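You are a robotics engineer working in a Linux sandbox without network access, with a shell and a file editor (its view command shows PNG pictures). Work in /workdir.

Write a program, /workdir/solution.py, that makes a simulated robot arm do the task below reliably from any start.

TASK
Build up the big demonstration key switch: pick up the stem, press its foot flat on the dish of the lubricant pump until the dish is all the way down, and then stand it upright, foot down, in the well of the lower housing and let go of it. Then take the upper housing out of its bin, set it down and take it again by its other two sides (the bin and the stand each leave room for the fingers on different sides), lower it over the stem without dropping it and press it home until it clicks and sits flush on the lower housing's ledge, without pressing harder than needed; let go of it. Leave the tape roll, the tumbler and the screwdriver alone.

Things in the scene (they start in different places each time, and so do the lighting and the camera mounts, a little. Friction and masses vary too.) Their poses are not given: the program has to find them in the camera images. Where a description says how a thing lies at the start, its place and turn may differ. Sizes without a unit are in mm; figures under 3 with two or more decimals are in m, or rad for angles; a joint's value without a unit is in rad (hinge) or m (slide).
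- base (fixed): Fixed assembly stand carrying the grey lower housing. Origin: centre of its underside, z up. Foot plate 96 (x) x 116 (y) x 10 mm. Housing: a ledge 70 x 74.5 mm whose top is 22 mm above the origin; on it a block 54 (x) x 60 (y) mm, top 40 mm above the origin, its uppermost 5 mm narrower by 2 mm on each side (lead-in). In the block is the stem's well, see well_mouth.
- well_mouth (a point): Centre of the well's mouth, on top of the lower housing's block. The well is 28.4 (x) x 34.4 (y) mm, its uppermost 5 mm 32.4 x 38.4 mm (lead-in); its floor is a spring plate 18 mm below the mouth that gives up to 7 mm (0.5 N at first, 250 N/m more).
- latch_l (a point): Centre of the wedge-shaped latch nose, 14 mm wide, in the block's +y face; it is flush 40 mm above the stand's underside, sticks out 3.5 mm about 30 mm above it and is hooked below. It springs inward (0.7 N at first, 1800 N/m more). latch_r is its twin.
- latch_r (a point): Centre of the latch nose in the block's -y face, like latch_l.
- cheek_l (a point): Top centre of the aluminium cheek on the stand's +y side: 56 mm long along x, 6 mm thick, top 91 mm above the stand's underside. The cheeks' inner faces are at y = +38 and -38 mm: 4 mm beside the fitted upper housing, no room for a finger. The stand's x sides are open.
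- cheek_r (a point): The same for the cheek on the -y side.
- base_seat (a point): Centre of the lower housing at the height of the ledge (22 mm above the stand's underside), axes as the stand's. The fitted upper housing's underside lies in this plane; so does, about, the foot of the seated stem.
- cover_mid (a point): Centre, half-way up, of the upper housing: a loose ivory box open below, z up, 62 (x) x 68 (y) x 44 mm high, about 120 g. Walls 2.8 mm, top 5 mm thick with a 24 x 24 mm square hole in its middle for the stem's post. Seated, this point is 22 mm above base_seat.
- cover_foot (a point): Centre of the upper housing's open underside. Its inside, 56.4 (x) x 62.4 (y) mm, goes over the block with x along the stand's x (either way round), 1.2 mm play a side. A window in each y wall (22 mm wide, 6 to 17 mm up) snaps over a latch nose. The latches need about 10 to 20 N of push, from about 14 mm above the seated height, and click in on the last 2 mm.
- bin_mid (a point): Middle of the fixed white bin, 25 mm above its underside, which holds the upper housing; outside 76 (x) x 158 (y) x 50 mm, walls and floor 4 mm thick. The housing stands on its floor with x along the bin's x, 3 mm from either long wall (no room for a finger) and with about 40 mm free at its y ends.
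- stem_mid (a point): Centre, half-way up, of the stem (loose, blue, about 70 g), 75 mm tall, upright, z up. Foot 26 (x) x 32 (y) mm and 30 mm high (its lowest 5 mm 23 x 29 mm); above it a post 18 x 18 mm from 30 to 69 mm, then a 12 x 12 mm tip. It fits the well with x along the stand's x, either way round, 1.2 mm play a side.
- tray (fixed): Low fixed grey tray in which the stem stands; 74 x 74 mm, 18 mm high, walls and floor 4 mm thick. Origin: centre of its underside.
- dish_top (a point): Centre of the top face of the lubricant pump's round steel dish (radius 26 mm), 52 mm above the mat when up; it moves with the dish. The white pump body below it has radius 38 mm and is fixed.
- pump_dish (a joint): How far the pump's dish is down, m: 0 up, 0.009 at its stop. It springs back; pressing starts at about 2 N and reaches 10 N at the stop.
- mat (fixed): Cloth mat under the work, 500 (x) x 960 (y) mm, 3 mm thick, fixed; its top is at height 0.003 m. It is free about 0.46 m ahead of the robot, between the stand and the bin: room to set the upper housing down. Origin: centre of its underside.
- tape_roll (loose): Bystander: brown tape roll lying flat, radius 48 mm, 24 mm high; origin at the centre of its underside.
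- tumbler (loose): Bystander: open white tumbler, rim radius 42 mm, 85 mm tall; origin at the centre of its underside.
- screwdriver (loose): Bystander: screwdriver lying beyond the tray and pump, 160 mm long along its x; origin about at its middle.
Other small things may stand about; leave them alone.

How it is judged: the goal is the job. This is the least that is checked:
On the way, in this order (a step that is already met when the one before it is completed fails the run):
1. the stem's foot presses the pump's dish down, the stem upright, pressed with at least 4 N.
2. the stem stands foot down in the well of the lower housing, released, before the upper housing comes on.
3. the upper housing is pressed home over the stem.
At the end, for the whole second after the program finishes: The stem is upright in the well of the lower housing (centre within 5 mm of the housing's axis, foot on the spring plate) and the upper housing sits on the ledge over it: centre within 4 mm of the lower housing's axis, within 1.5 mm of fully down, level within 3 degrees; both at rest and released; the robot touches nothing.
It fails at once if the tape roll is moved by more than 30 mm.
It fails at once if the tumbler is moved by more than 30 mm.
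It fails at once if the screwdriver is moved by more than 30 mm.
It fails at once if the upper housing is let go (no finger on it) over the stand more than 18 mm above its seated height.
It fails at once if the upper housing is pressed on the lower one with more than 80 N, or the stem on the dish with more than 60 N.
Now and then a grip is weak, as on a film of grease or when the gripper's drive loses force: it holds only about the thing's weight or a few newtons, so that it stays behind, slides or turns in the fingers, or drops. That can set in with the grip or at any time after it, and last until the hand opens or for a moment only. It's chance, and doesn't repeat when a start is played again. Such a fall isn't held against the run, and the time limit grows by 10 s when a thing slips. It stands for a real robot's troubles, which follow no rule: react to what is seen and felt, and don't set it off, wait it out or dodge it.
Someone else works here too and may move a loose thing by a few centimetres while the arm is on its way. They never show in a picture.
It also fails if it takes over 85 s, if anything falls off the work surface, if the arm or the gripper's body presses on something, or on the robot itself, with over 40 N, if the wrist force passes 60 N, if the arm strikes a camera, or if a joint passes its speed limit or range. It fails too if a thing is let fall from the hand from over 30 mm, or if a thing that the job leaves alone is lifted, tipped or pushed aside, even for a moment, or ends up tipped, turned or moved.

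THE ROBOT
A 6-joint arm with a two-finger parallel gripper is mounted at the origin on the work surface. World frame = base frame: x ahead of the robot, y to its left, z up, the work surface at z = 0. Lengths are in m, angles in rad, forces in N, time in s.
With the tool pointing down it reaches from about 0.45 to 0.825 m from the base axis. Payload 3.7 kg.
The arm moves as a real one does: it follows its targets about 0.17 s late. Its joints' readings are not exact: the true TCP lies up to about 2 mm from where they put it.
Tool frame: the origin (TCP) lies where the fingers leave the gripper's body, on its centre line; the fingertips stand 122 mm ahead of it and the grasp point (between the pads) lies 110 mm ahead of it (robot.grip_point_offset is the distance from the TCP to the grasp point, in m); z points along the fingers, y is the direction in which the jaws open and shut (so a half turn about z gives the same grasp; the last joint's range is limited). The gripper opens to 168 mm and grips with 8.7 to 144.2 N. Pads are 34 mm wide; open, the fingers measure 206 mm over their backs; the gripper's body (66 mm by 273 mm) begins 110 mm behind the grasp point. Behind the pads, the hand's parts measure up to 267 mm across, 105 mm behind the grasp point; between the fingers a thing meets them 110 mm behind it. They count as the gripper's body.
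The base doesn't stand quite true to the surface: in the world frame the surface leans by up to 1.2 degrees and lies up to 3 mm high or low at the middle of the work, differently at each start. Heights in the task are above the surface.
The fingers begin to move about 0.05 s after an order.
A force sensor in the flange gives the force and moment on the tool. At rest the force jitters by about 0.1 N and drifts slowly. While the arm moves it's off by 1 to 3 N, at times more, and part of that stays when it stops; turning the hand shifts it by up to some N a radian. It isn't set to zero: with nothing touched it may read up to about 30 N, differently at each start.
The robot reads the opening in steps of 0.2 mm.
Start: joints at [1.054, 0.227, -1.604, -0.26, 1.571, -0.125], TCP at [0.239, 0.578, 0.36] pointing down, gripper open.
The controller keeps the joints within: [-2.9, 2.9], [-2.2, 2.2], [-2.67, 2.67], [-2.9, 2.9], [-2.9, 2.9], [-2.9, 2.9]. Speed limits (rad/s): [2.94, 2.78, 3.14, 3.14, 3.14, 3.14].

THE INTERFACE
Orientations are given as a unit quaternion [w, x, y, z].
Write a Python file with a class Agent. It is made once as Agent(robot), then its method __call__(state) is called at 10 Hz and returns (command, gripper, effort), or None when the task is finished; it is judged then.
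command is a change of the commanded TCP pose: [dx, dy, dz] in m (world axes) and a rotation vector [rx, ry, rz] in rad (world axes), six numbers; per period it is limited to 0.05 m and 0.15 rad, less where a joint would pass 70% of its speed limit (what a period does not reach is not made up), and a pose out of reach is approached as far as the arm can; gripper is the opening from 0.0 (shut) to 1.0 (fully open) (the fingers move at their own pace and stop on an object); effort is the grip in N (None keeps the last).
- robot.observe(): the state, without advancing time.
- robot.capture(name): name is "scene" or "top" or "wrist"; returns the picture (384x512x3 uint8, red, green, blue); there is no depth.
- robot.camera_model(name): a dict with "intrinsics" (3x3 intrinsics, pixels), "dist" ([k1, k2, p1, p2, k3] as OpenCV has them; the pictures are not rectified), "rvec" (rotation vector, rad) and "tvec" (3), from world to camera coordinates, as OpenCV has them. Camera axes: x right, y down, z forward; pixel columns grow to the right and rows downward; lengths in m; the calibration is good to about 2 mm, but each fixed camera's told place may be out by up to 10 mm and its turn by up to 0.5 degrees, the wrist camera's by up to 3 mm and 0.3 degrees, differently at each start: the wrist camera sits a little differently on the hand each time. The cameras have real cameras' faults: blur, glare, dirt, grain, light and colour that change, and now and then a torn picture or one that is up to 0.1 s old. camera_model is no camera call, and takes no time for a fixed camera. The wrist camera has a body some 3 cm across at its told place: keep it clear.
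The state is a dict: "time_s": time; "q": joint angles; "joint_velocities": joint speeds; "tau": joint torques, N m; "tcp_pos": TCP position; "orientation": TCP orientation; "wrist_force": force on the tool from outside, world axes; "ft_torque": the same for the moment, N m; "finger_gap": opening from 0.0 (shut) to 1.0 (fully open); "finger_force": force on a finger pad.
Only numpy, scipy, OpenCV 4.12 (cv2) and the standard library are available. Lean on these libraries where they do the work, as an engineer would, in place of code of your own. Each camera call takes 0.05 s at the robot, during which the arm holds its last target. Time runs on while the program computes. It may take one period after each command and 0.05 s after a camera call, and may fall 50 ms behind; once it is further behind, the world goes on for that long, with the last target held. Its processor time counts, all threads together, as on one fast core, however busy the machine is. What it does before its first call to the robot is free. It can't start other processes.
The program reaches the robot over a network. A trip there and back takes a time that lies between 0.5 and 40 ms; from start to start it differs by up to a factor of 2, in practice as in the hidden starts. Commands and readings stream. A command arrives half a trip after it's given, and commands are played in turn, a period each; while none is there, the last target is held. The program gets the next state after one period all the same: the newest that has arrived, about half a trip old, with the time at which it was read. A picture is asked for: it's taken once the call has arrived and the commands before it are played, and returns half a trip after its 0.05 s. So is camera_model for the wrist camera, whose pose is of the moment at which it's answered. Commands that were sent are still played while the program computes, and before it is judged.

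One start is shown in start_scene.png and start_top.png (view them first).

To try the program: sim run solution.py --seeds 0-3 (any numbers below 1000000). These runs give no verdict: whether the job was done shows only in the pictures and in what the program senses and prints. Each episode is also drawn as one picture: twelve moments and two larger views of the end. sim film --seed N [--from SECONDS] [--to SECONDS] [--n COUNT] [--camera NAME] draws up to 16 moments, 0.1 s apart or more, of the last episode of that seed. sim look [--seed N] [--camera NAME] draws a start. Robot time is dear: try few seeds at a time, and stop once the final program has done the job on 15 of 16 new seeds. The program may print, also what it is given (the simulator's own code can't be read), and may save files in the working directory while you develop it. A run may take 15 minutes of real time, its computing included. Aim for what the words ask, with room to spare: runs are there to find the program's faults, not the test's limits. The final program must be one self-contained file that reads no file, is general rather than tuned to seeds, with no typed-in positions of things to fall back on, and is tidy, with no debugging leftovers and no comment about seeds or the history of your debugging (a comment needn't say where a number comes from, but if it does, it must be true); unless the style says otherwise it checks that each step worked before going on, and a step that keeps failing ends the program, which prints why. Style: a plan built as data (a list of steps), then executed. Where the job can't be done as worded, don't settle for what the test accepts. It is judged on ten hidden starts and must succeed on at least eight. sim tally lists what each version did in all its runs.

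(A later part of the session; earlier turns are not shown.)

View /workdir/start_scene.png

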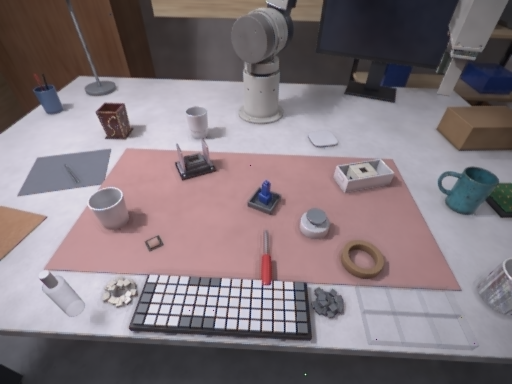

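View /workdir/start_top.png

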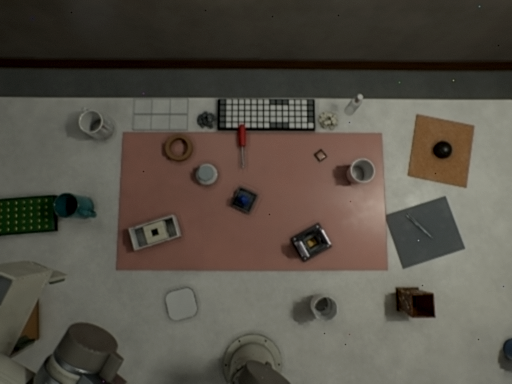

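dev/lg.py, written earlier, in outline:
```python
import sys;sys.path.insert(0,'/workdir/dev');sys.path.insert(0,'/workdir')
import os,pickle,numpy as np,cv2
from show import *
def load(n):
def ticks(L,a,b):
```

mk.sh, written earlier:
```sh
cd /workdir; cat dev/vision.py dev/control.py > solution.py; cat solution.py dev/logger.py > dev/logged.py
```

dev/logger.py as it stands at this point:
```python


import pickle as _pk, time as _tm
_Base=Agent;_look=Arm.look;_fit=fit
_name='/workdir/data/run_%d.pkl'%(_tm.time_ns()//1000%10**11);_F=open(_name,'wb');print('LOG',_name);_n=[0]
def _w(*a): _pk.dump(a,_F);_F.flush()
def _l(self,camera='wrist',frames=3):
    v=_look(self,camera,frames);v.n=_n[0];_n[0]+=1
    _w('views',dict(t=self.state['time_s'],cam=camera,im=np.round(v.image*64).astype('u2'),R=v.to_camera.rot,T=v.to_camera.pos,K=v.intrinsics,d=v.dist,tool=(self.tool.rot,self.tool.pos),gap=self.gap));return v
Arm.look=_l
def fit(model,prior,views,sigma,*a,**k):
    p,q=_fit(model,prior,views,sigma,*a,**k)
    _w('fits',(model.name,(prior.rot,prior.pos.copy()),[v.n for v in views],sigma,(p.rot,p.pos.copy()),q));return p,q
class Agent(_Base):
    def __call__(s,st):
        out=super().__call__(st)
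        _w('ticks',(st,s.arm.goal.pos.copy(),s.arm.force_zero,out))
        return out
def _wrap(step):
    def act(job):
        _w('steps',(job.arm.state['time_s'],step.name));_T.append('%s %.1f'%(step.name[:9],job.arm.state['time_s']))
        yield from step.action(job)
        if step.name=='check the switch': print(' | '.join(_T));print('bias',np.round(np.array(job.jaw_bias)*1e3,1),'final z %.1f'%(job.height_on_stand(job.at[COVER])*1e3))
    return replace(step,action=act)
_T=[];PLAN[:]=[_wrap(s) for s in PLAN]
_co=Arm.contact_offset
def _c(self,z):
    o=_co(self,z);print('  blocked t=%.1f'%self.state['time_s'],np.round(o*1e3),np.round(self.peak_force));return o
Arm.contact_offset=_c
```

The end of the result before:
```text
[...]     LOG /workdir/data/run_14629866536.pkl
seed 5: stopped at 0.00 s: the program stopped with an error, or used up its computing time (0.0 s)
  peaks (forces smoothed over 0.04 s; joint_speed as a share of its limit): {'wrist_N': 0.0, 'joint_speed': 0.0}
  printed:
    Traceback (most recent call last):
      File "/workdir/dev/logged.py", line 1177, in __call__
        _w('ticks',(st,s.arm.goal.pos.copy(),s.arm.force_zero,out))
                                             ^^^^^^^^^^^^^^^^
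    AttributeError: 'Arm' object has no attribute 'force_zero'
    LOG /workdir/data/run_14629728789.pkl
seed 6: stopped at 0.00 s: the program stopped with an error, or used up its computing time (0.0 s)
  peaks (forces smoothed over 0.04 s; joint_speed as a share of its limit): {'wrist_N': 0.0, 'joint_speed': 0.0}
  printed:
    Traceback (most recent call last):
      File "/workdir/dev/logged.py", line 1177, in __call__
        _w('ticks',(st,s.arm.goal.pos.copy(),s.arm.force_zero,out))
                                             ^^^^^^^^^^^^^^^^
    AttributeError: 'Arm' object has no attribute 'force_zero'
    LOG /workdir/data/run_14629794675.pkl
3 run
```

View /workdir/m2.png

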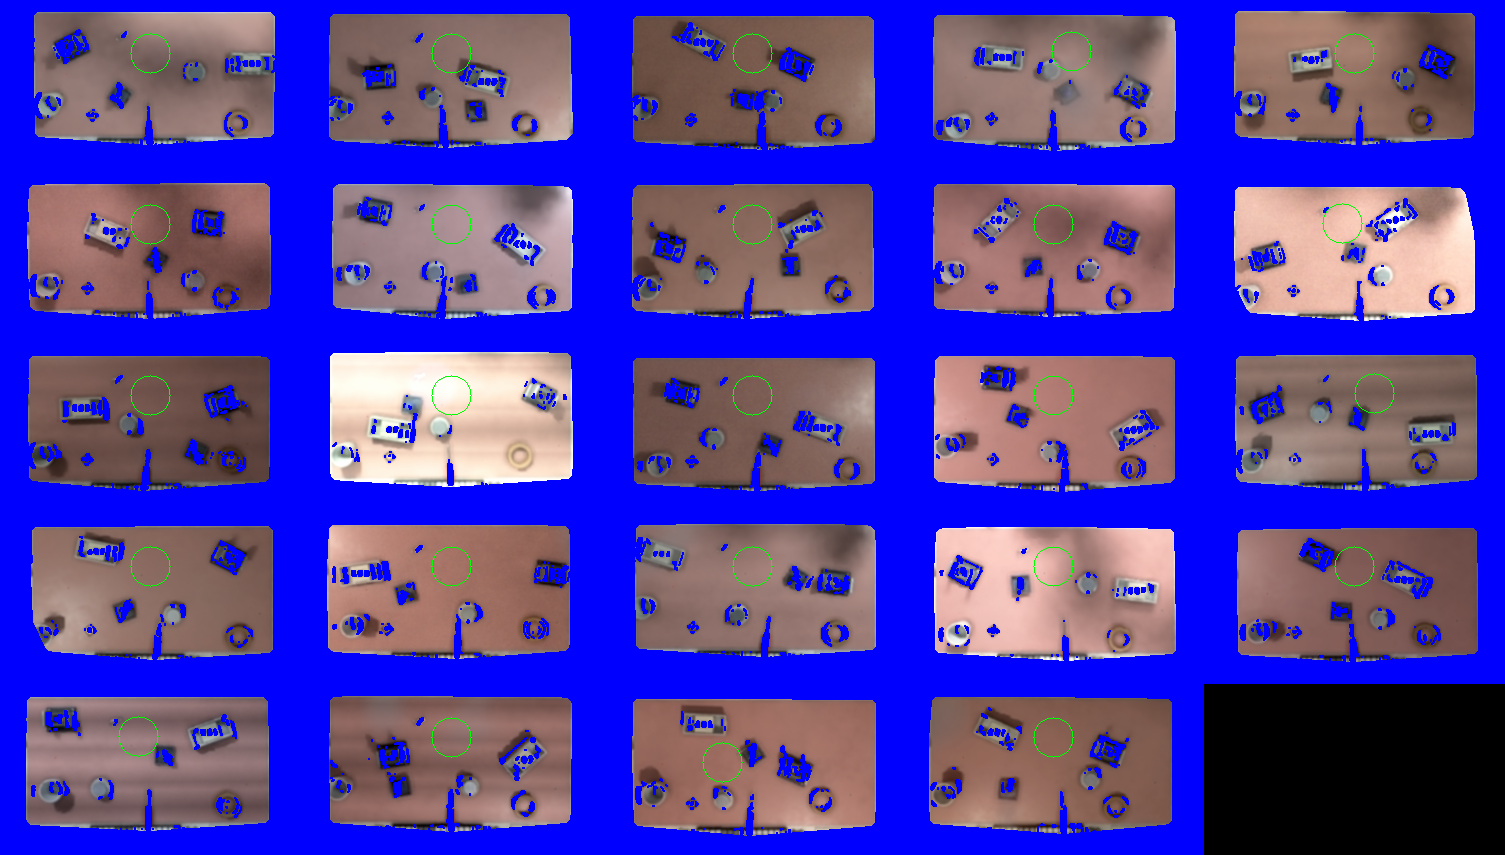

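```bash
cd /workdir; sed -i "s/s.arm.force_zero/s.arm.zero['wrist_force']/" dev/logger.py; sh dev/mk.sh; wc -l solution.py; sim run dev/logged.py --seeds 4-6
```

```text
1160 solution.py
seed 4: stopped at 105.01 s: out of time (105.01 s, 1.19 s of it while the program computed)
  peaks (forces smoothed over 0.04 s; joint_speed as a share of its limit): {'wrist_N': 28.94, 'joint_speed': 0.49}
  printed:
    LOG /workdir/data/run_14635981968.pkl
    16.2 s, press the dish: the grip has gone weak
    32.6 s, press the dish: the stem has shifted in the fingers
    87.2 s, check the switch: the upper housing does not sit on the ledge
    93.3 s, press it home: the upper housing has not been felt to reach the ledge
    100.3 s, press it home: the upper housing has not been felt to reach the ledge
seed 5: stopped at 40.70 s: the force at the wrist passed 60 N (40.7 s, 0.58 s of it while the program computed)
  peaks (forces smoothed over 0.04 s; joint_speed as a share of its limit): {'wrist_N': 60.31, 'joint_speed': 0.54}
  printed:
    LOG /workdir/data/run_14635810845.pkl
seed 6: ran (72.13 s, 0.78 s of it while the program computed)
  peaks (forces smoothed over 0.04 s; joint_speed as a share of its limit): {'wrist_N': 33.11, 'joint_speed': 0.5}
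  printed:
    LOG /workdir/data/run_14635916119.pkl
    56.9 s, check the switch: the upper housing does not sit on the ledge
    62.4 s, press it home: the grip has gone weak
    survey th 0.0 | measure t 0.5 | measure t 4.6 | find the  6.2 | take the  9.2 | press the 14.3 | stand the 20.0 | check the 26.7 | find the  27.8 | take it o 30.6 | set it do 35.3 | find it a 38.7 | take it b 41.4 | lower it  45.0 | press it  53.9 | check the 55.6 | find it a 57.1 | take it b 58.4 | lower it  62.3 | press it  62.3 | find it a 63.0 | take it b 64.7 | lower it  68.6 | press it  68.6 | check the 69.6
    bias [-0.   0.   0.2  0.3  1.   0.7] final z 24.7
    70.8 s: the switch is assembled
seed 4 drawn, picture: /workdir/pics/film_38_4.png
seed 5 drawn, picture: /workdir/pics/film_38_5.png
seed 6 drawn, picture: /workdir/pics/film_38_6.png
3 run
```

```bash
cd /workdir; python3 -c "
import sys;sys.path.insert(0,'dev')
from lg import *
L=load('810845');print(L['steps']);ticks(L,38.8,41)
L=load('916119');ticks(L,52.6,56);print();ticks(L,60.5,63.2);fits(L,40,name='m2.png')
L=load('981968');print(L['steps']);ticks(L,15,17);print();ticks(L,28,32.6);print();ticks(L,83.5,86.4);fits(L)
"
```

View /workdir/m.png

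View /workdir/pics/film_38_5.png

```text
[(0.0, 'survey the table'), (0.55, 'measure the stand'), (6.025, 'measure the pump'), (8.1667, 'find the stem'), (10.85, 'take the stem'), (16.125, 'press the dish'), (21.6417, 'stand the stem in the well'), (28.75, 'check the stem'), (29.9417, 'find the upper housing in the bin'), (32.8417, 'take it out of the bin'), (37.55, 'set it down')]
38.85 [473.57  -1.59 152.57] [ 2.42  0.01 44.98] [-1.68  2.05  1.46] [-125.5   -57.03   13.78] gap 67.9 ff 45.0
38.95 [473.57  -1.59 146.69] [ 1.95  0.1  37.07] [-1.09  2.98  0.73] [-121.39  -60.16   14.16] gap 67.9 ff 45.0
39.05 [473.57  -1.59 146.69] [ 1.    0.26 20.38] [-0.24  2.85  0.05] [-122.57  -62.28   14.72] gap 67.9 ff 45.0
39.15 [473.57  -1.59 146.69] [-0.37  0.5   6.43] [-1.2   1.53 -0.4 ] [-124.81  -60.57   16.61] gap 67.9 ff 45.0
39.25 [473.57  -1.59 146.69] [-1.03  0.62 -0.18] [-1.04  2.3  -1.09] [-122.98  -57.05   16.53] gap 67.9 ff 45.0
39.35 [473.57  -1.59 146.69] [-0.15  0.46  0.19] [-0.62  2.8   0.34] [-122.34  -59.46   16.76] gap 67.9 ff 45.0
39.45 [473.56  -1.58 145.89] [0.54 0.27 2.12] [0. 0. 0.] [-122.74  -61.81   15.3 ] gap 67.9 ff 45.0
39.55 [473.55  -1.57 145.09] [0.51 0.18 3.  ] [ 0.17  0.57 -0.31] [-122.39  -58.78   15.16] gap 67.9 ff 45.0
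39.65 [473.54  -1.55 144.29] [0.51 0.04 3.73] [ 0.19  0.71 -0.08] [-123.9   -60.05   15.16] gap 67.9 ff 45.0
39.75 [473.53  -1.54 143.49] [ 0.29 -0.04  3.53] [-0.53  0.66 -0.1 ] [-121.03  -58.02   15.77] gap 67.9 ff 45.0
39.85 [473.51  -1.53 142.69] [-0.09 -0.06  2.9 ] [ 0.15  0.73 -0.42] [-121.25  -60.62   13.68] gap 67.9 ff 45.0
39.95 [473.5   -1.51 141.89] [-0.31 -0.07  2.55] [-0.05  0.43  0.2 ] [-122.65  -59.83   15.27] gap 67.9 ff 45.0
40.05 [473.49  -1.5  141.09] [-0.35 -0.08  2.5 ] [-0.08  0.3   0.12] [-122.27  -58.96   15.73] gap 67.9 ff 45.0
40.15 [473.48  -1.49 140.29] [-0.31 -0.1   2.51] [0.3  0.28 0.03] [-123.5   -61.15   14.84] gap 67.9 ff 45.0
40.25 [473.47  -1.47 139.49] [-0.26 -0.12  2.5 ] [ 0.24  0.08 -0.27] [-123.97  -61.08   15.44] gap 67.9 ff 45.0
40.35 [473.45  -1.46 138.69] [-0.2  -0.14  2.48] [-0.05  0.11  0.02] [-122.28  -59.5    15.61] gap 67.9 ff 45.0
40.45 [473.44  -1.45 137.89] [-0.14 -0.17  2.47] [-0.24  0.06  0.07] [-122.84  -60.11   16.09] gap 67.9 ff 45.0
40.55 [473.44  -1.45 140.08] [-0.07 -0.18 -0.4 ] [-25.64   3.77  37.3 ] [  1.94 637.95  35.73] gap 67.9 ff 45.0
40.65 [473.44  -1.45 140.08] [ 0.1  -0.21 -0.5 ] [-29.57   4.73  44.45] [ 31.94 733.24  31.23] gap 67.9 ff 45.0
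52.60 [468.81 234.98 181.36] [0.09 0.19 2.44] [-0.29  0.27  2.47] [45.37 27.98 24.47] gap 61.8 ff 50.0
52.70 [468.8  234.98 180.76] [0.14 0.16 2.49] [-0.4   0.76  3.53] [47.12 27.28 25.66] gap 61.8 ff 50.0
52.80 [468.79 234.98 180.16] [0.19 0.05 2.5 ] [-0.08  1.1   4.06] [58.53 29.19 24.51] gap 61.8 ff 50.0
52.90 [468.79 234.99 179.56] [ 0.23 -0.06  2.52] [-0.55  1.29  4.78] [66.87 28.03 25.11] gap 61.8 ff 50.0
53.00 [468.78 234.99 178.96] [ 0.26 -0.12  2.56] [-0.22  1.56  5.41] [72.43 22.55 24.81] gap 61.8 ff 50.0
53.10 [468.78 234.99 178.36] [ 0.26 -0.15  2.58] [-0.32  1.54  6.25] [74.99 18.21 24.75] gap 61.8 ff 50.0
53.20 [468.77 235.   177.76] [ 0.26 -0.15  2.63] [-0.13  1.1   7.26] [73.75 25.58 24.65] gap 61.8 ff 50.0
53.30 [468.76 235.   177.16] [ 0.28 -0.15  2.71] [-0.46  1.07  7.87] [72.52 29.08 24.67] gap 61.8 ff 50.0
53.40 [468.76 235.   176.56] [ 0.31 -0.14  2.79] [-0.28  1.42  8.92] [69.41 31.67 25.23] gap 61.8 ff 50.0
53.50 [468.75 235.01 175.96] [ 0.35 -0.14  2.88] [-0.4   1.48  9.96] [66.55 32.36 25.66] gap 61.8 ff 50.0
53.60 [468.74 235.01 175.36] [ 0.38 -0.13  2.98] [-0.74  1.06 11.19] [62.   33.79 24.88] gap 61.8 ff 50.0
53.70 [468.76 235.01 174.76] [ 0.33 -0.18  2.96] [3.   0.14 4.41] [ 63.88 -73.97  26.88] gap 61.8 ff 50.0
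53.80 [468.76 235.01 174.16] [-0.   -0.28  2.52] [1.12 1.4  5.71] [ 88.2  -25.6   22.04] gap 61.8 ff 50.0
53.90 [468.75 235.02 173.86] [-0.08 -0.31  2.15] [0.98 1.71 6.41] [ 93.63 -20.77  20.93] gap 61.8 ff 50.0
54.00 [468.75 235.02 173.56] [-0.09 -0.32  1.87] [1.72 1.6  6.07] [ 94.46 -32.82  20.77] gap 61.8 ff 50.0
54.10 [468.75 235.02 173.26] [-0.08 -0.32  1.66] [1.89 1.96 6.12] [ 96.75 -34.02  20.6 ] gap 61.8 ff 50.0
54.20 [468.74 235.03 172.96] [-0.07 -0.32  1.56] [1.53 2.23 6.15] [ 95.57 -29.69  22.22] gap 61.8 ff 50.0
54.30 [468.75 235.03 172.66] [-0.09 -0.22  1.56] [2.31 1.76 6.03] [ 72.99 -51.57  19.2 ] gap 61.8 ff 50.0
54.40 [468.74 235.03 172.36] [-0.08 -0.1   1.58] [1.93 1.05 6.23] [ 58.79 -44.84  18.05] gap 61.8 ff 50.0
54.50 [468.75 235.03 172.06] [-0.08 -0.03  1.58] [2.22 0.99 5.98] [ 61.76 -48.77  18.93] gap 61.8 ff 50.0
54.60 [468.74 235.03 171.76] [-0.06  0.    1.57] [1.58 0.71 6.41] [ 59.06 -44.06  19.38] gap 61.8 ff 50.0
54.70 [468.74 235.03 171.46] [-0.06  0.02  1.55] [2.07 0.7  5.77] [ 60.24 -46.23  19.29] gap 61.8 ff 50.0
54.80 [468.74 235.04 171.16] [-0.06  0.02  1.53] [2.16 0.27 6.17] [ 58.34 -42.98  19.45] gap 61.8 ff 50.0
54.90 [468.74 235.04 170.86] [-0.05  0.02  1.52] [1.98 0.36 6.2 ] [ 59.82 -42.61  18.26] gap 61.8 ff 50.0
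55.00 [468.74 235.04 172.15] [-0.12 -0.03 -0.3 ] [ 15.43   5.61 -15.46] [ 177.33 -462.55   23.  ] gap 61.8 ff 50.0
55.10 [468.74 235.04 172.15] [-0.17 -0.49 -1.01] [ 6.29 -0.87 -0.77] [   5.08 -182.06   26.64] gap 61.8 ff 50.0
55.20 [468.74 235.04 172.15] [-0.18 -0.49 -1.01] [11.17  0.79 -7.84] [  47.99 -311.72   29.81] gap 61.8 ff 50.0
55.30 [468.74 235.04 172.15] [-0.2  -0.53 -0.9 ] [ 22.47   4.34 -19.17] [ 136.72 -620.75   35.15] gap 61.8 ff 50.0
55.40 [468.74 235.04 172.15] [-0.4  -0.46 -0.95] [-0.49  0.87  1.83] [64.18 21.11 23.82] gap 62.9 ff 0.0
55.50 [468.74 235.04 172.15] [-0.79 -0.32 -1.04] [-0.31  0.56  0.44] [50.11 19.71 24.59] gap 74.1 ff 0.0
55.60 [468.83 234.99 177.31] [-0.82 -0.11 -5.74] [-0.04 -0.2   0.91] [49.34 18.62 23.4 ] gap 77.4 ff 0.0
55.70 [469.07 234.88 190.22] [ -1.1    0.12 -18.33] [0.49 0.33 0.8 ] [51.1  15.47 24.01] gap 77.8 ff 0.0
55.80 [469.37 234.73 206.99] [ -2.09   0.09 -34.06] [-0.67  0.31  0.01] [48.32 21.78 22.04] gap 77.8 ff 0.0
55.90 [469.67 234.58 223.77] [ -2.42   0.23 -44.19] [-0.65  0.93 -0.54] [49.14 22.33 21.71] gap 77.8 ff 0.0
56.00 [469.91 234.47 236.67] [ -1.96   0.57 -43.67] [0.24 2.9  0.5 ] [52.31 19.92 24.62] gap 77.8 ff 0.0

60.56 [467.96 234.33 194.05] [-0.39  0.22  6.32] [-0.04 -0.05 -0.42] [49.94 20.82 24.55] gap 86.1 ff 0.0
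60.66 [467.94 234.34 191.85] [-0.26  0.24  6.59] [ 0.02  0.57 -0.53] [50.8  20.32 24.9 ] gap 86.1 ff 0.0
60.76 [467.92 234.35 189.65] [-0.15  0.26  6.77] [-0.58 -0.21 -0.56] [49.63 20.58 24.19] gap 86.1 ff 0.0
60.86 [467.9  234.36 187.45] [-0.11  0.26  6.77] [-0.08  0.27  0.77] [49.68 18.2  25.74] gap 86.1 ff 0.0
60.96 [467.9  234.37 186.85] [-0.1   0.26  5.13] [ 0.25  0.2  -0.42] [50.25 20.04 25.4 ] gap 86.1 ff 0.0
61.06 [467.84 234.4  180.85] [-0.05  0.2   8.92] [ 0.54 -0.56 -0.09] [50.73 19.76 24.48] gap 86.1 ff 0.0
61.16 [467.79 234.43 174.85] [-0.01  0.   13.09] [-0.04  0.21 -0.35] [49.09 23.35 24.74] gap 86.1 ff 0.0
61.26 [467.74 234.45 168.85] [ 0.59 -0.01 17.13] [-0.25  0.28  0.61] [50.23 17.73 25.53] gap 86.1 ff 0.0
61.36 [467.74 234.45 168.85] [ 0.55 -0.1  11.92] [-0.9   0.13 -0.08] [50.84 21.86 23.51] gap 86.1 ff 0.0
61.46 [467.74 234.45 168.85] [ 0.05 -0.28  5.12] [-0.47  0.72  0.37] [51.44 19.95 23.48] gap 86.1 ff 0.0
61.56 [467.74 234.45 168.85] [-0.64 -0.51  0.11] [-0.75  0.53 -1.48] [48.3  21.72 23.85] gap 86.1 ff 0.0
61.66 [467.74 234.45 168.85] [-0.35 -0.42 -0.28] [0.27 0.27 0.2 ] [52.94 17.03 24.84] gap 86.1 ff 0.0
61.76 [467.74 234.45 168.85] [-0.02 -0.31  0.24] [0. 0. 0.] [51.41 19.98 25.14] gap 86.1 ff 0.0
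61.86 [467.74 234.45 168.85] [ 0.11 -0.27  0.54] [-0.29 -0.36 -0.36] [50.99 20.66 23.85] gap 84.9 ff 0.0
61.96 [467.74 234.45 168.85] [ 0.15 -0.26  0.64] [-0.45 -0.22 -0.5 ] [50.64 20.7  24.51] gap 72.8 ff 0.0
62.06 [467.74 234.45 168.85] [ 0.38 -0.31  0.87] [-1.08  2.08 -3.77] [84.1  29.01 24.47] gap 61.8 ff 50.0
62.16 [467.74 234.45 168.85] [ 0.36 -0.32  0.88] [ 1.61 -0.35 -1.75] [ 54.77 -34.05  25.89] gap 61.8 ff 50.0
62.26 [467.73 234.46 168.55] [ 0.34 -0.31  1.16] [-0.8   0.09  0.07] [56.59 51.8  24.  ] gap 61.9 ff 9.2
62.36 [467.73 234.46 168.55] [ 0.32 -0.32  1.13] [-0.06 -0.01 -0.27] [54.76 18.09 23.57] gap 61.9 ff 5.1
62.46 [467.73 234.46 168.55] [ 0.31 -0.32  1.13] [ 0.03 -0.2  -0.22] [55.55 13.91 23.89] gap 61.9 ff 5.0
62.56 [467.73 234.46 168.55] [ 0.28 -0.34  1.1 ] [ 1.46 -0.2  -0.31] [ 52.15 -24.46  23.47] gap 61.9 ff 5.0
62.66 [467.73 234.46 168.55] [ 0.28 -0.34  1.09] [ 1.78 -0.21 -0.25] [ 48.24 -28.08  23.42] gap 61.9 ff 5.0
62.76 [467.73 234.46 168.55] [ 0.19 -0.35  0.88] [-0.15 -0.02 -1.1 ] [54.07 25.48 25.26] gap 63.1 ff 0.0
62.86 [467.73 234.46 168.55] [-0.1  -0.41  0.44] [ 0.03 -0.43 -0.68] [49.93 21.74 25.12] gap 74.3 ff 0.0
62.96 [467.73 234.46 175.84] [-0.16 -0.42 -6.99] [ 0.29 -0.42 -0.58] [51.08 20.8  24.87] gap 77.6 ff 0.0
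63.06 [467.73 234.46 193.21] [ -0.17  -0.42 -24.37] [ 0.25 -0.26 -0.78] [52.69 16.09 25.16] gap 78.9 ff 0.0
63.16 [467.73 234.46 213.94] [ -1.44  -0.83 -44.53] [-0.64 -0.39 -2.68] [50.09 20.65 25.38] gap 85.1 ff 0.0
[(0.0, 'survey the table'), (0.5167, 'measure the stand'), (4.2667, 'measure the pump'), (6.0083, 'find the stem'), (9.425, 'take the stem'), (14.6667, 'press the dish'), (18.9417, 'find the stem'), (20.6083, 'take the stem'), (25.85, 'press the dish'), (36.8917, 'find the stem'), (38.5667, 'take the stem'), (43.8083, 'press the dish'), (49.2, 'stand the stem in the well'), (55.7917, 'check the stem'), (56.9667, 'find the upper housing in the bin'), (59.4417, 'take it out of the bin'), (64.3083, 'set it down'), (67.9083, 'find it again'), (70.675, 'take it by its other sides'), (74.35, 'lower it over the stem'), (83.6333, 'press it home'), (85.9333, 'check the switch'), (87.5083, 'find it again'), (88.775, 'take it by its other sides'), (92.675, 'lower it over the stem'), (92.675, 'press it home'), (93.875, 'find it again'), (95.6417, 'take it by its other sides'), (99.525, 'lower it over the stem'), (99.525, 'press it home'), (100.925, 'find it again'), (102.7, 'take it by its other sides')]
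15.07 [632.29  45.13 230.1 ] [ 14.11 -99.13   2.29] [-0.46 -2.9  -1.18] [-19.57  45.82 -20.71] gap 17.8 ff 45.0
15.17 [622.01  84.62 229.17] [  21.9  -109.22    2.82] [ 0.87 -3.45 -1.64] [-10.8   42.36 -20.47] gap 17.8 ff 45.0
15.27 [609.75 121.73 228.26] [  29.32 -110.99    3.07] [ 1.09 -3.29  1.76] [ -2.55  41.69 -19.8 ] gap 17.8 ff 45.0
15.37 [596.9  154.02 227.45] [  34.54 -104.74    3.09] [ 3.57 -4.41 -0.37] [  3.13  41.65 -18.47] gap 17.8 ff 45.0
15.47 [585.26 179.38 226.79] [ 35.9  -91.29   2.94] [-0.33 -1.17  0.99] [ 10.75  43.22 -17.99] gap 17.8 ff 45.0
15.57 [576.88 195.95 226.35] [ 32.18 -71.56   2.6 ] [ 0.5  -3.23 -0.21] [ 15.49  47.21 -17.24] gap 17.8 ff 45.0
15.67 [573.7  201.91 226.19] [ 22.81 -46.16   2.07] [ 2.06 -2.87 -1.19] [ 21.41  52.08 -16.09] gap 17.8 ff 45.0
15.77 [573.7  201.91 224.38] [ 11.67 -21.85   3.34] [ 0.49 -2.12 -0.62] [ 25.06  58.62 -16.07] gap 17.8 ff 45.0
15.87 [573.7  201.91 222.56] [ 4.01 -6.58  4.83] [ 2.09 -2.46  0.33] [ 29.02  63.27 -15.15] gap 17.8 ff 45.0
15.97 [573.7  201.91 222.56] [ 1.06 -1.07  4.24] [ 1.11 -2.16 -1.17] [ 15.44  57.77 -15.16] gap 17.8 ff 45.0
16.07 [573.7  201.91 222.56] [ 0.69 -0.76  3.1 ] [ 1.69 -3.96  0.26] [ -4.15  45.05 -15.5 ] gap 17.9 ff 10.8
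16.17 [573.7  201.91 222.56] [ 0.4  -0.89  1.27] [ 1.47 -3.76 -0.23] [ -3.07  49.79 -15.85] gap 17.9 ff 9.0
16.27 [573.7  201.91 222.56] [ 0.26 -0.93  0.46] [ 1.49 -4.08 -0.69] [ -2.91  49.25 -16.35] gap 17.9 ff 9.0
16.37 [573.7  201.91 222.56] [ 0.32 -0.91  0.51] [ 1.71 -4.07 -0.36] [ -2.56  49.03 -16.36] gap 17.9 ff 9.0
16.47 [573.7  201.91 224.38] [ 0.34 -0.9  -1.27] [ 1.3  -4.18  1.13] [ -3.46  58.42 -16.64] gap 17.9 ff 9.0
16.84 [573.7  201.91 226.19] [ 0.15 -0.22 -3.03] [ 2.07 -4.38  0.97] [-13.2   36.82 -15.53] gap 17.9 ff 9.0
16.94 [581.21 197.81 226.19] [-7.53  3.94 -2.99] [ 2.21 -3.73  0.3 ] [ -1.76  40.81 -15.83] gap 17.9 ff 9.0

28.05 [574.21 201.55 210.21] [0.1  0.25 1.  ] [-0.79 -1.38  4.1 ] [-26.88  77.46 -14.99] gap 17.8 ff 35.3
28.15 [574.2  201.55 209.81] [0.06 0.31 0.21] [-0.14 -0.09  3.92] [ -2.26  60.37 -15.58] gap 17.8 ff 35.3
28.25 [574.2  201.55 209.41] [0.01 0.31 0.17] [ 1.51 -0.75  4.27] [ -2.11  12.34 -15.96] gap 17.8 ff 35.3
28.35 [574.2  201.55 209.01] [-0.05  0.3   0.76] [ 2.05 -0.79  4.3 ] [  1.76  -6.48 -15.13] gap 17.8 ff 35.3
28.45 [574.2  201.55 208.61] [-0.07  0.29  1.36] [ 1.89 -0.62  4.3 ] [  0.84   2.11 -15.59] gap 17.8 ff 35.3
28.55 [574.19 201.55 208.21] [-0.07  0.29  1.76] [ 1.81 -0.94  4.16] [  0.93   1.03 -14.85] gap 17.8 ff 35.3
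28.65 [574.19 201.55 207.81] [-0.07  0.29  2.16] [ 1.85 -0.86  4.21] [ -0.29   2.75 -16.03] gap 17.8 ff 35.3
28.75 [574.19 201.55 207.41] [-0.08  0.29  2.37] [ 1.71 -0.88  4.57] [ -2.59  15.24 -15.57] gap 17.8 ff 35.3
28.85 [574.18 201.54 207.01] [-0.1   0.28  2.21] [ 1.84 -0.94  4.24] [ -2.11   3.29 -15.16] gap 17.8 ff 35.3
28.95 [574.18 201.54 206.61] [-0.11  0.28  2.  ] [ 1.95 -0.59  4.93] [ -2.09 -13.09 -15.33] gap 17.8 ff 35.3
29.05 [574.18 201.54 206.21] [-0.12  0.2   1.84] [ 1.98 -0.03  4.8 ] [  5.87  -7.56 -14.76] gap 17.8 ff 35.3
29.15 [574.18 201.54 205.81] [-0.1   0.02  1.75] [2.04 0.81 4.39] [ 11.97  -3.98 -14.2 ] gap 17.8 ff 35.3
29.25 [574.17 201.54 205.41] [-0.07 -0.13  1.7 ] [1.43 0.2  4.14] [ 11.33   2.65 -15.3 ] gap 17.8 ff 35.3
29.35 [574.17 201.54 205.01] [-0.04 -0.24  1.66] [ 1.34 -0.    4.28] [  7.61   8.18 -14.95] gap 17.8 ff 35.3
29.45 [574.17 201.54 204.61] [-0.02 -0.28  1.64] [1.6  0.06 4.49] [  3.56  13.42 -14.75] gap 17.8 ff 35.3
29.55 [574.16 201.54 204.21] [-0.   -0.28  1.62] [ 1.18 -0.49  4.29] [ -0.51  19.04 -14.67] gap 17.8 ff 35.3
29.65 [574.16 201.54 203.81] [ 0.02 -0.28  1.61] [ 0.84 -0.1   4.1 ] [ -1.27  26.51 -15.42] gap 17.8 ff 35.4
29.75 [574.16 201.53 203.41] [ 0.04 -0.27  1.61] [ 0.44 -0.84  4.37] [ -4.96  38.69 -15.56] gap 17.8 ff 35.4
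29.85 [574.16 201.53 203.01] [ 0.06 -0.27  1.62] [ 0.19 -0.61  4.94] [ -7.45  51.68 -15.28] gap 17.8 ff 35.4
29.95 [574.15 201.53 202.61] [ 0.08 -0.26  1.64] [-0.4  -0.98  5.36] [-10.89  64.35 -15.86] gap 17.8 ff 35.4
30.05 [574.15 201.53 202.21] [ 0.1  -0.26  1.65] [-0.6  -0.98  5.68] [-12.39  76.13 -15.46] gap 17.8 ff 35.4
30.15 [574.15 201.53 201.81] [ 0.11 -0.25  1.65] [-1.14 -0.63  6.15] [-12.77  86.49 -14.42] gap 17.8 ff 35.4
30.25 [574.14 201.53 201.41] [ 0.12 -0.25  1.67] [-1.12 -0.58  6.26] [-14.15  93.77 -15.18] gap 17.8 ff 35.4
30.35 [574.14 201.53 201.01] [ 0.12 -0.25  1.69] [-1.2  -0.37  6.44] [-14.3  101.   -14.98] gap 17.8 ff 35.4
30.45 [574.14 201.53 200.61] [ 0.13 -0.25  1.7 ] [-1.17 -0.51  6.63] [-14.65 106.89 -15.18] gap 17.8 ff 35.4
30.55 [574.13 201.53 200.21] [ 0.13 -0.25  1.72] [-1.9  -0.4   7.17] [-15.6  115.02 -15.15] gap 17.8 ff 35.4
30.65 [574.13 201.53 199.81] [ 0.13 -0.24  1.75] [-1.84 -0.19  7.7 ] [-14.98 121.17 -15.33] gap 17.8 ff 35.4
30.75 [574.13 201.52 199.41] [ 0.13 -0.23  1.77] [-1.93 -0.52  8.27] [-22.98 126.27 -14.32] gap 17.8 ff 35.4
30.85 [574.12 201.52 199.01] [ 0.13 -0.18  1.8 ] [-2.22 -0.91  8.3 ] [-38.29 128.58 -14.25] gap 17.8 ff 35.4
30.95 [574.12 201.52 198.61] [ 0.12 -0.15  1.82] [-1.91 -1.19  8.62] [-45.81 133.96 -14.95] gap 17.8 ff 35.4
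31.05 [574.11 201.52 198.21] [ 0.13 -0.13  1.85] [-2.35 -1.81  8.77] [-52.6  137.86 -14.94] gap 17.8 ff 35.4
31.15 [574.08 201.52 197.81] [ 0.14 -0.1   1.89] [-2.71 -1.75 10.19] [-51.3  148.24 -14.99] gap 17.8 ff 35.8
31.25 [574.08 201.52 199.58] [ 0.24 -0.01  0.  ] [-5.08 -2.42 15.08] [-61.5  229.53 -15.55] gap 17.8 ff 35.8
31.35 [574.08 201.52 199.58] [ 0.37  0.08 -0.05] [-6.   -2.51 17.1 ] [-66.92 256.71 -16.09] gap 17.9 ff 35.9
31.45 [574.08 201.52 199.58] [ 0.36  0.11 -0.05] [-6.15 -2.53 16.77] [-73.22 249.91 -16.13] gap 17.9 ff 35.4
31.55 [574.14 201.54 206.55] [ 0.16  0.06 -6.92] [-1.31 -1.54 10.8 ] [-30.6   98.58 -15.84] gap 17.9 ff 34.8
31.65 [574.25 201.57 219.49] [ -0.04   0.   -19.79] [ 1.58 -0.61  9.32] [-12.89   2.26 -15.06] gap 17.8 ff 35.0
31.75 [574.31 201.59 226.47] [ -0.54  -0.1  -25.4 ] [3.45 0.35 6.64] [ 13.71 -53.01 -15.2 ] gap 17.8 ff 35.3
31.85 [574.31 201.59 226.47] [ -1.2   -0.24 -19.48] [ 2.01 -0.63  1.67] [  0.76  14.93 -14.2 ] gap 17.8 ff 34.6
31.95 [574.31 201.59 226.47] [-1.03 -0.05 -9.1 ] [ 0.77 -0.94 -0.4 ] [ -3.99  49.82 -15.55] gap 17.8 ff 35.3
32.05 [574.31 201.59 226.47] [ 0.07  0.44 -0.56] [ 0.51 -0.53  2.52] [ -1.62  43.01 -15.93] gap 17.8 ff 35.3
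32.15 [574.31 201.59 226.47] [-0.11  0.55  0.74] [-0.16 -0.38 -1.05] [ -2.24  46.99 -15.98] gap 17.8 ff 35.3
32.25 [574.31 201.59 226.47] [-0.54  0.5   0.08] [0. 0. 0.] [ -3.66  50.27 -15.86] gap 17.8 ff 35.3

83.53 [509.09 331.98 167.85] [ 0.04 -0.29  2.46] [2.12 1.01 4.46] [ 32.79   3.59 -19.28] gap 61.8 ff 49.9
83.63 [509.09 331.98 167.55] [-0.03 -0.31  2.05] [1.15 1.87 4.74] [ 48.88  19.16 -18.51] gap 61.8 ff 49.9
83.73 [509.09 331.98 167.25] [-0.07 -0.32  1.77] [1.54 1.96 4.68] [ 50.01  17.62 -19.51] gap 61.8 ff 49.9
83.83 [509.08 331.98 166.95] [-0.09 -0.33  1.51] [1.11 2.1  4.2 ] [ 51.83  18.54 -19.34] gap 61.8 ff 49.9
83.93 [509.08 331.99 166.65] [-0.09 -0.33  1.41] [0.94 2.21 4.62] [ 55.32  25.02 -19.46] gap 61.8 ff 49.9
84.03 [509.08 331.99 166.35] [-0.08 -0.27  1.41] [1.14 2.27 4.58] [ 46.65  16.09 -18.57] gap 61.8 ff 49.9
84.13 [509.08 331.99 166.05] [-0.1  -0.15  1.42] [1.86 1.2  4.61] [ 29.15   1.83 -20.03] gap 61.8 ff 49.9
84.23 [509.08 331.99 165.75] [-0.1  -0.05  1.44] [2.   0.37 5.07] [  5.74 -10.98 -23.42] gap 61.8 ff 49.9
84.33 [509.08 331.99 165.45] [-0.1   0.02  1.44] [2.26 0.11 5.22] [  0.9  -14.29 -23.16] gap 61.8 ff 49.9
84.43 [509.09 331.99 165.15] [-0.11  0.07  1.44] [2.57 0.08 5.36] [ -4.63 -15.64 -23.94] gap 61.8 ff 49.9
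84.53 [509.1  331.99 164.85] [-0.1   0.11  1.44] [ 2.42 -0.09  5.6 ] [-10.23 -13.33 -24.29] gap 61.8 ff 49.9
84.63 [509.11 331.99 164.55] [-0.09  0.15  1.44] [ 2.34 -0.05  5.04] [ -7.26 -12.96 -23.19] gap 61.8 ff 49.9
84.73 [509.25 332.01 164.25] [-0.31  0.09  1.23] [ 7.6   2.5  -3.18] [  87.16 -182.41  -42.39] gap 61.8 ff 49.9
84.83 [509.35 332.01 163.95] [-0.68 -0.41  0.48] [ 6.33 -0.41  1.73] [ -31.71 -129.28  -30.37] gap 61.8 ff 49.9
84.93 [509.39 332.01 163.65] [-0.7  -0.4   0.51] [ 3.4  -1.45  1.32] [-57.45 -39.84 -28.58] gap 61.8 ff 49.9
85.03 [509.38 332.01 163.35] [-0.65 -0.34  0.67] [ 0.37 -1.83  5.8 ] [-89.8   45.11 -26.63] gap 61.8 ff 49.9
85.13 [509.38 332.01 163.05] [-0.49 -0.18  0.92] [-1.5  -1.81  9.06] [-111.81   97.5   -26.22] gap 61.8 ff 49.9
85.23 [509.37 332.01 162.75] [-0.2   0.02  1.2 ] [-2.55 -1.89 11.64] [-118.03  126.87  -28.92] gap 61.8 ff 49.9
85.33 [509.37 332.01 164.23] [ 0.07  0.18 -0.3 ] [-3.17 -1.83 14.06] [-124.23  145.91  -29.78] gap 61.8 ff 49.9
85.43 [509.37 332.01 164.23] [ 0.29  0.3  -0.33] [-3.58 -2.08 16.38] [-131.21  159.86  -28.21] gap 61.8 ff 49.9
85.53 [509.37 332.01 164.23] [ 0.36  0.33 -0.29] [-2.68 -2.25 13.47] [-126.33  137.08  -27.05] gap 61.8 ff 49.9
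85.63 [509.37 332.01 164.23] [ 0.35  0.31 -0.21] [ 1.61 -1.81  8.08] [-84.76   8.05 -13.67] gap 61.8 ff 49.9
85.73 [509.37 332.01 164.23] [ 0.27  0.34 -0.22] [ 1.1  -0.06  2.59] [  4.9   38.04 -19.13] gap 62.3 ff 0.0
85.83 [509.37 332.01 164.23] [-0.21  0.49 -0.66] [0.31 0.5  0.89] [  3.26  48.66 -18.26] gap 73.3 ff 0.0
85.93 [509.37 332.   169.51] [-0.24  0.49 -5.93] [0.16 0.54 0.82] [  3.8   48.85 -17.83] gap 77.2 ff 0.0
86.03 [509.37 331.97 182.73] [ -0.21   0.53 -18.89] [0.74 0.78 0.41] [  3.41  47.29 -18.14] gap 77.8 ff 0.0
86.13 [509.38 331.94 199.91] [ -0.38   0.48 -34.66] [ 0.26  0.23 -0.09] [  3.35  46.9  -18.12] gap 77.8 ff 0.0
86.23 [509.39 331.9  217.08] [ -0.59   0.38 -45.61] [-0.47  0.07 -1.66] [  2.24  49.32 -18.68] gap 77.8 ff 0.0
86.33 [509.39 331.88 230.3 ] [ -0.14   0.52 -45.38] [0.22 0.76 1.26] [  2.41  49.39 -19.06] gap 77.8 ff 0.0
```

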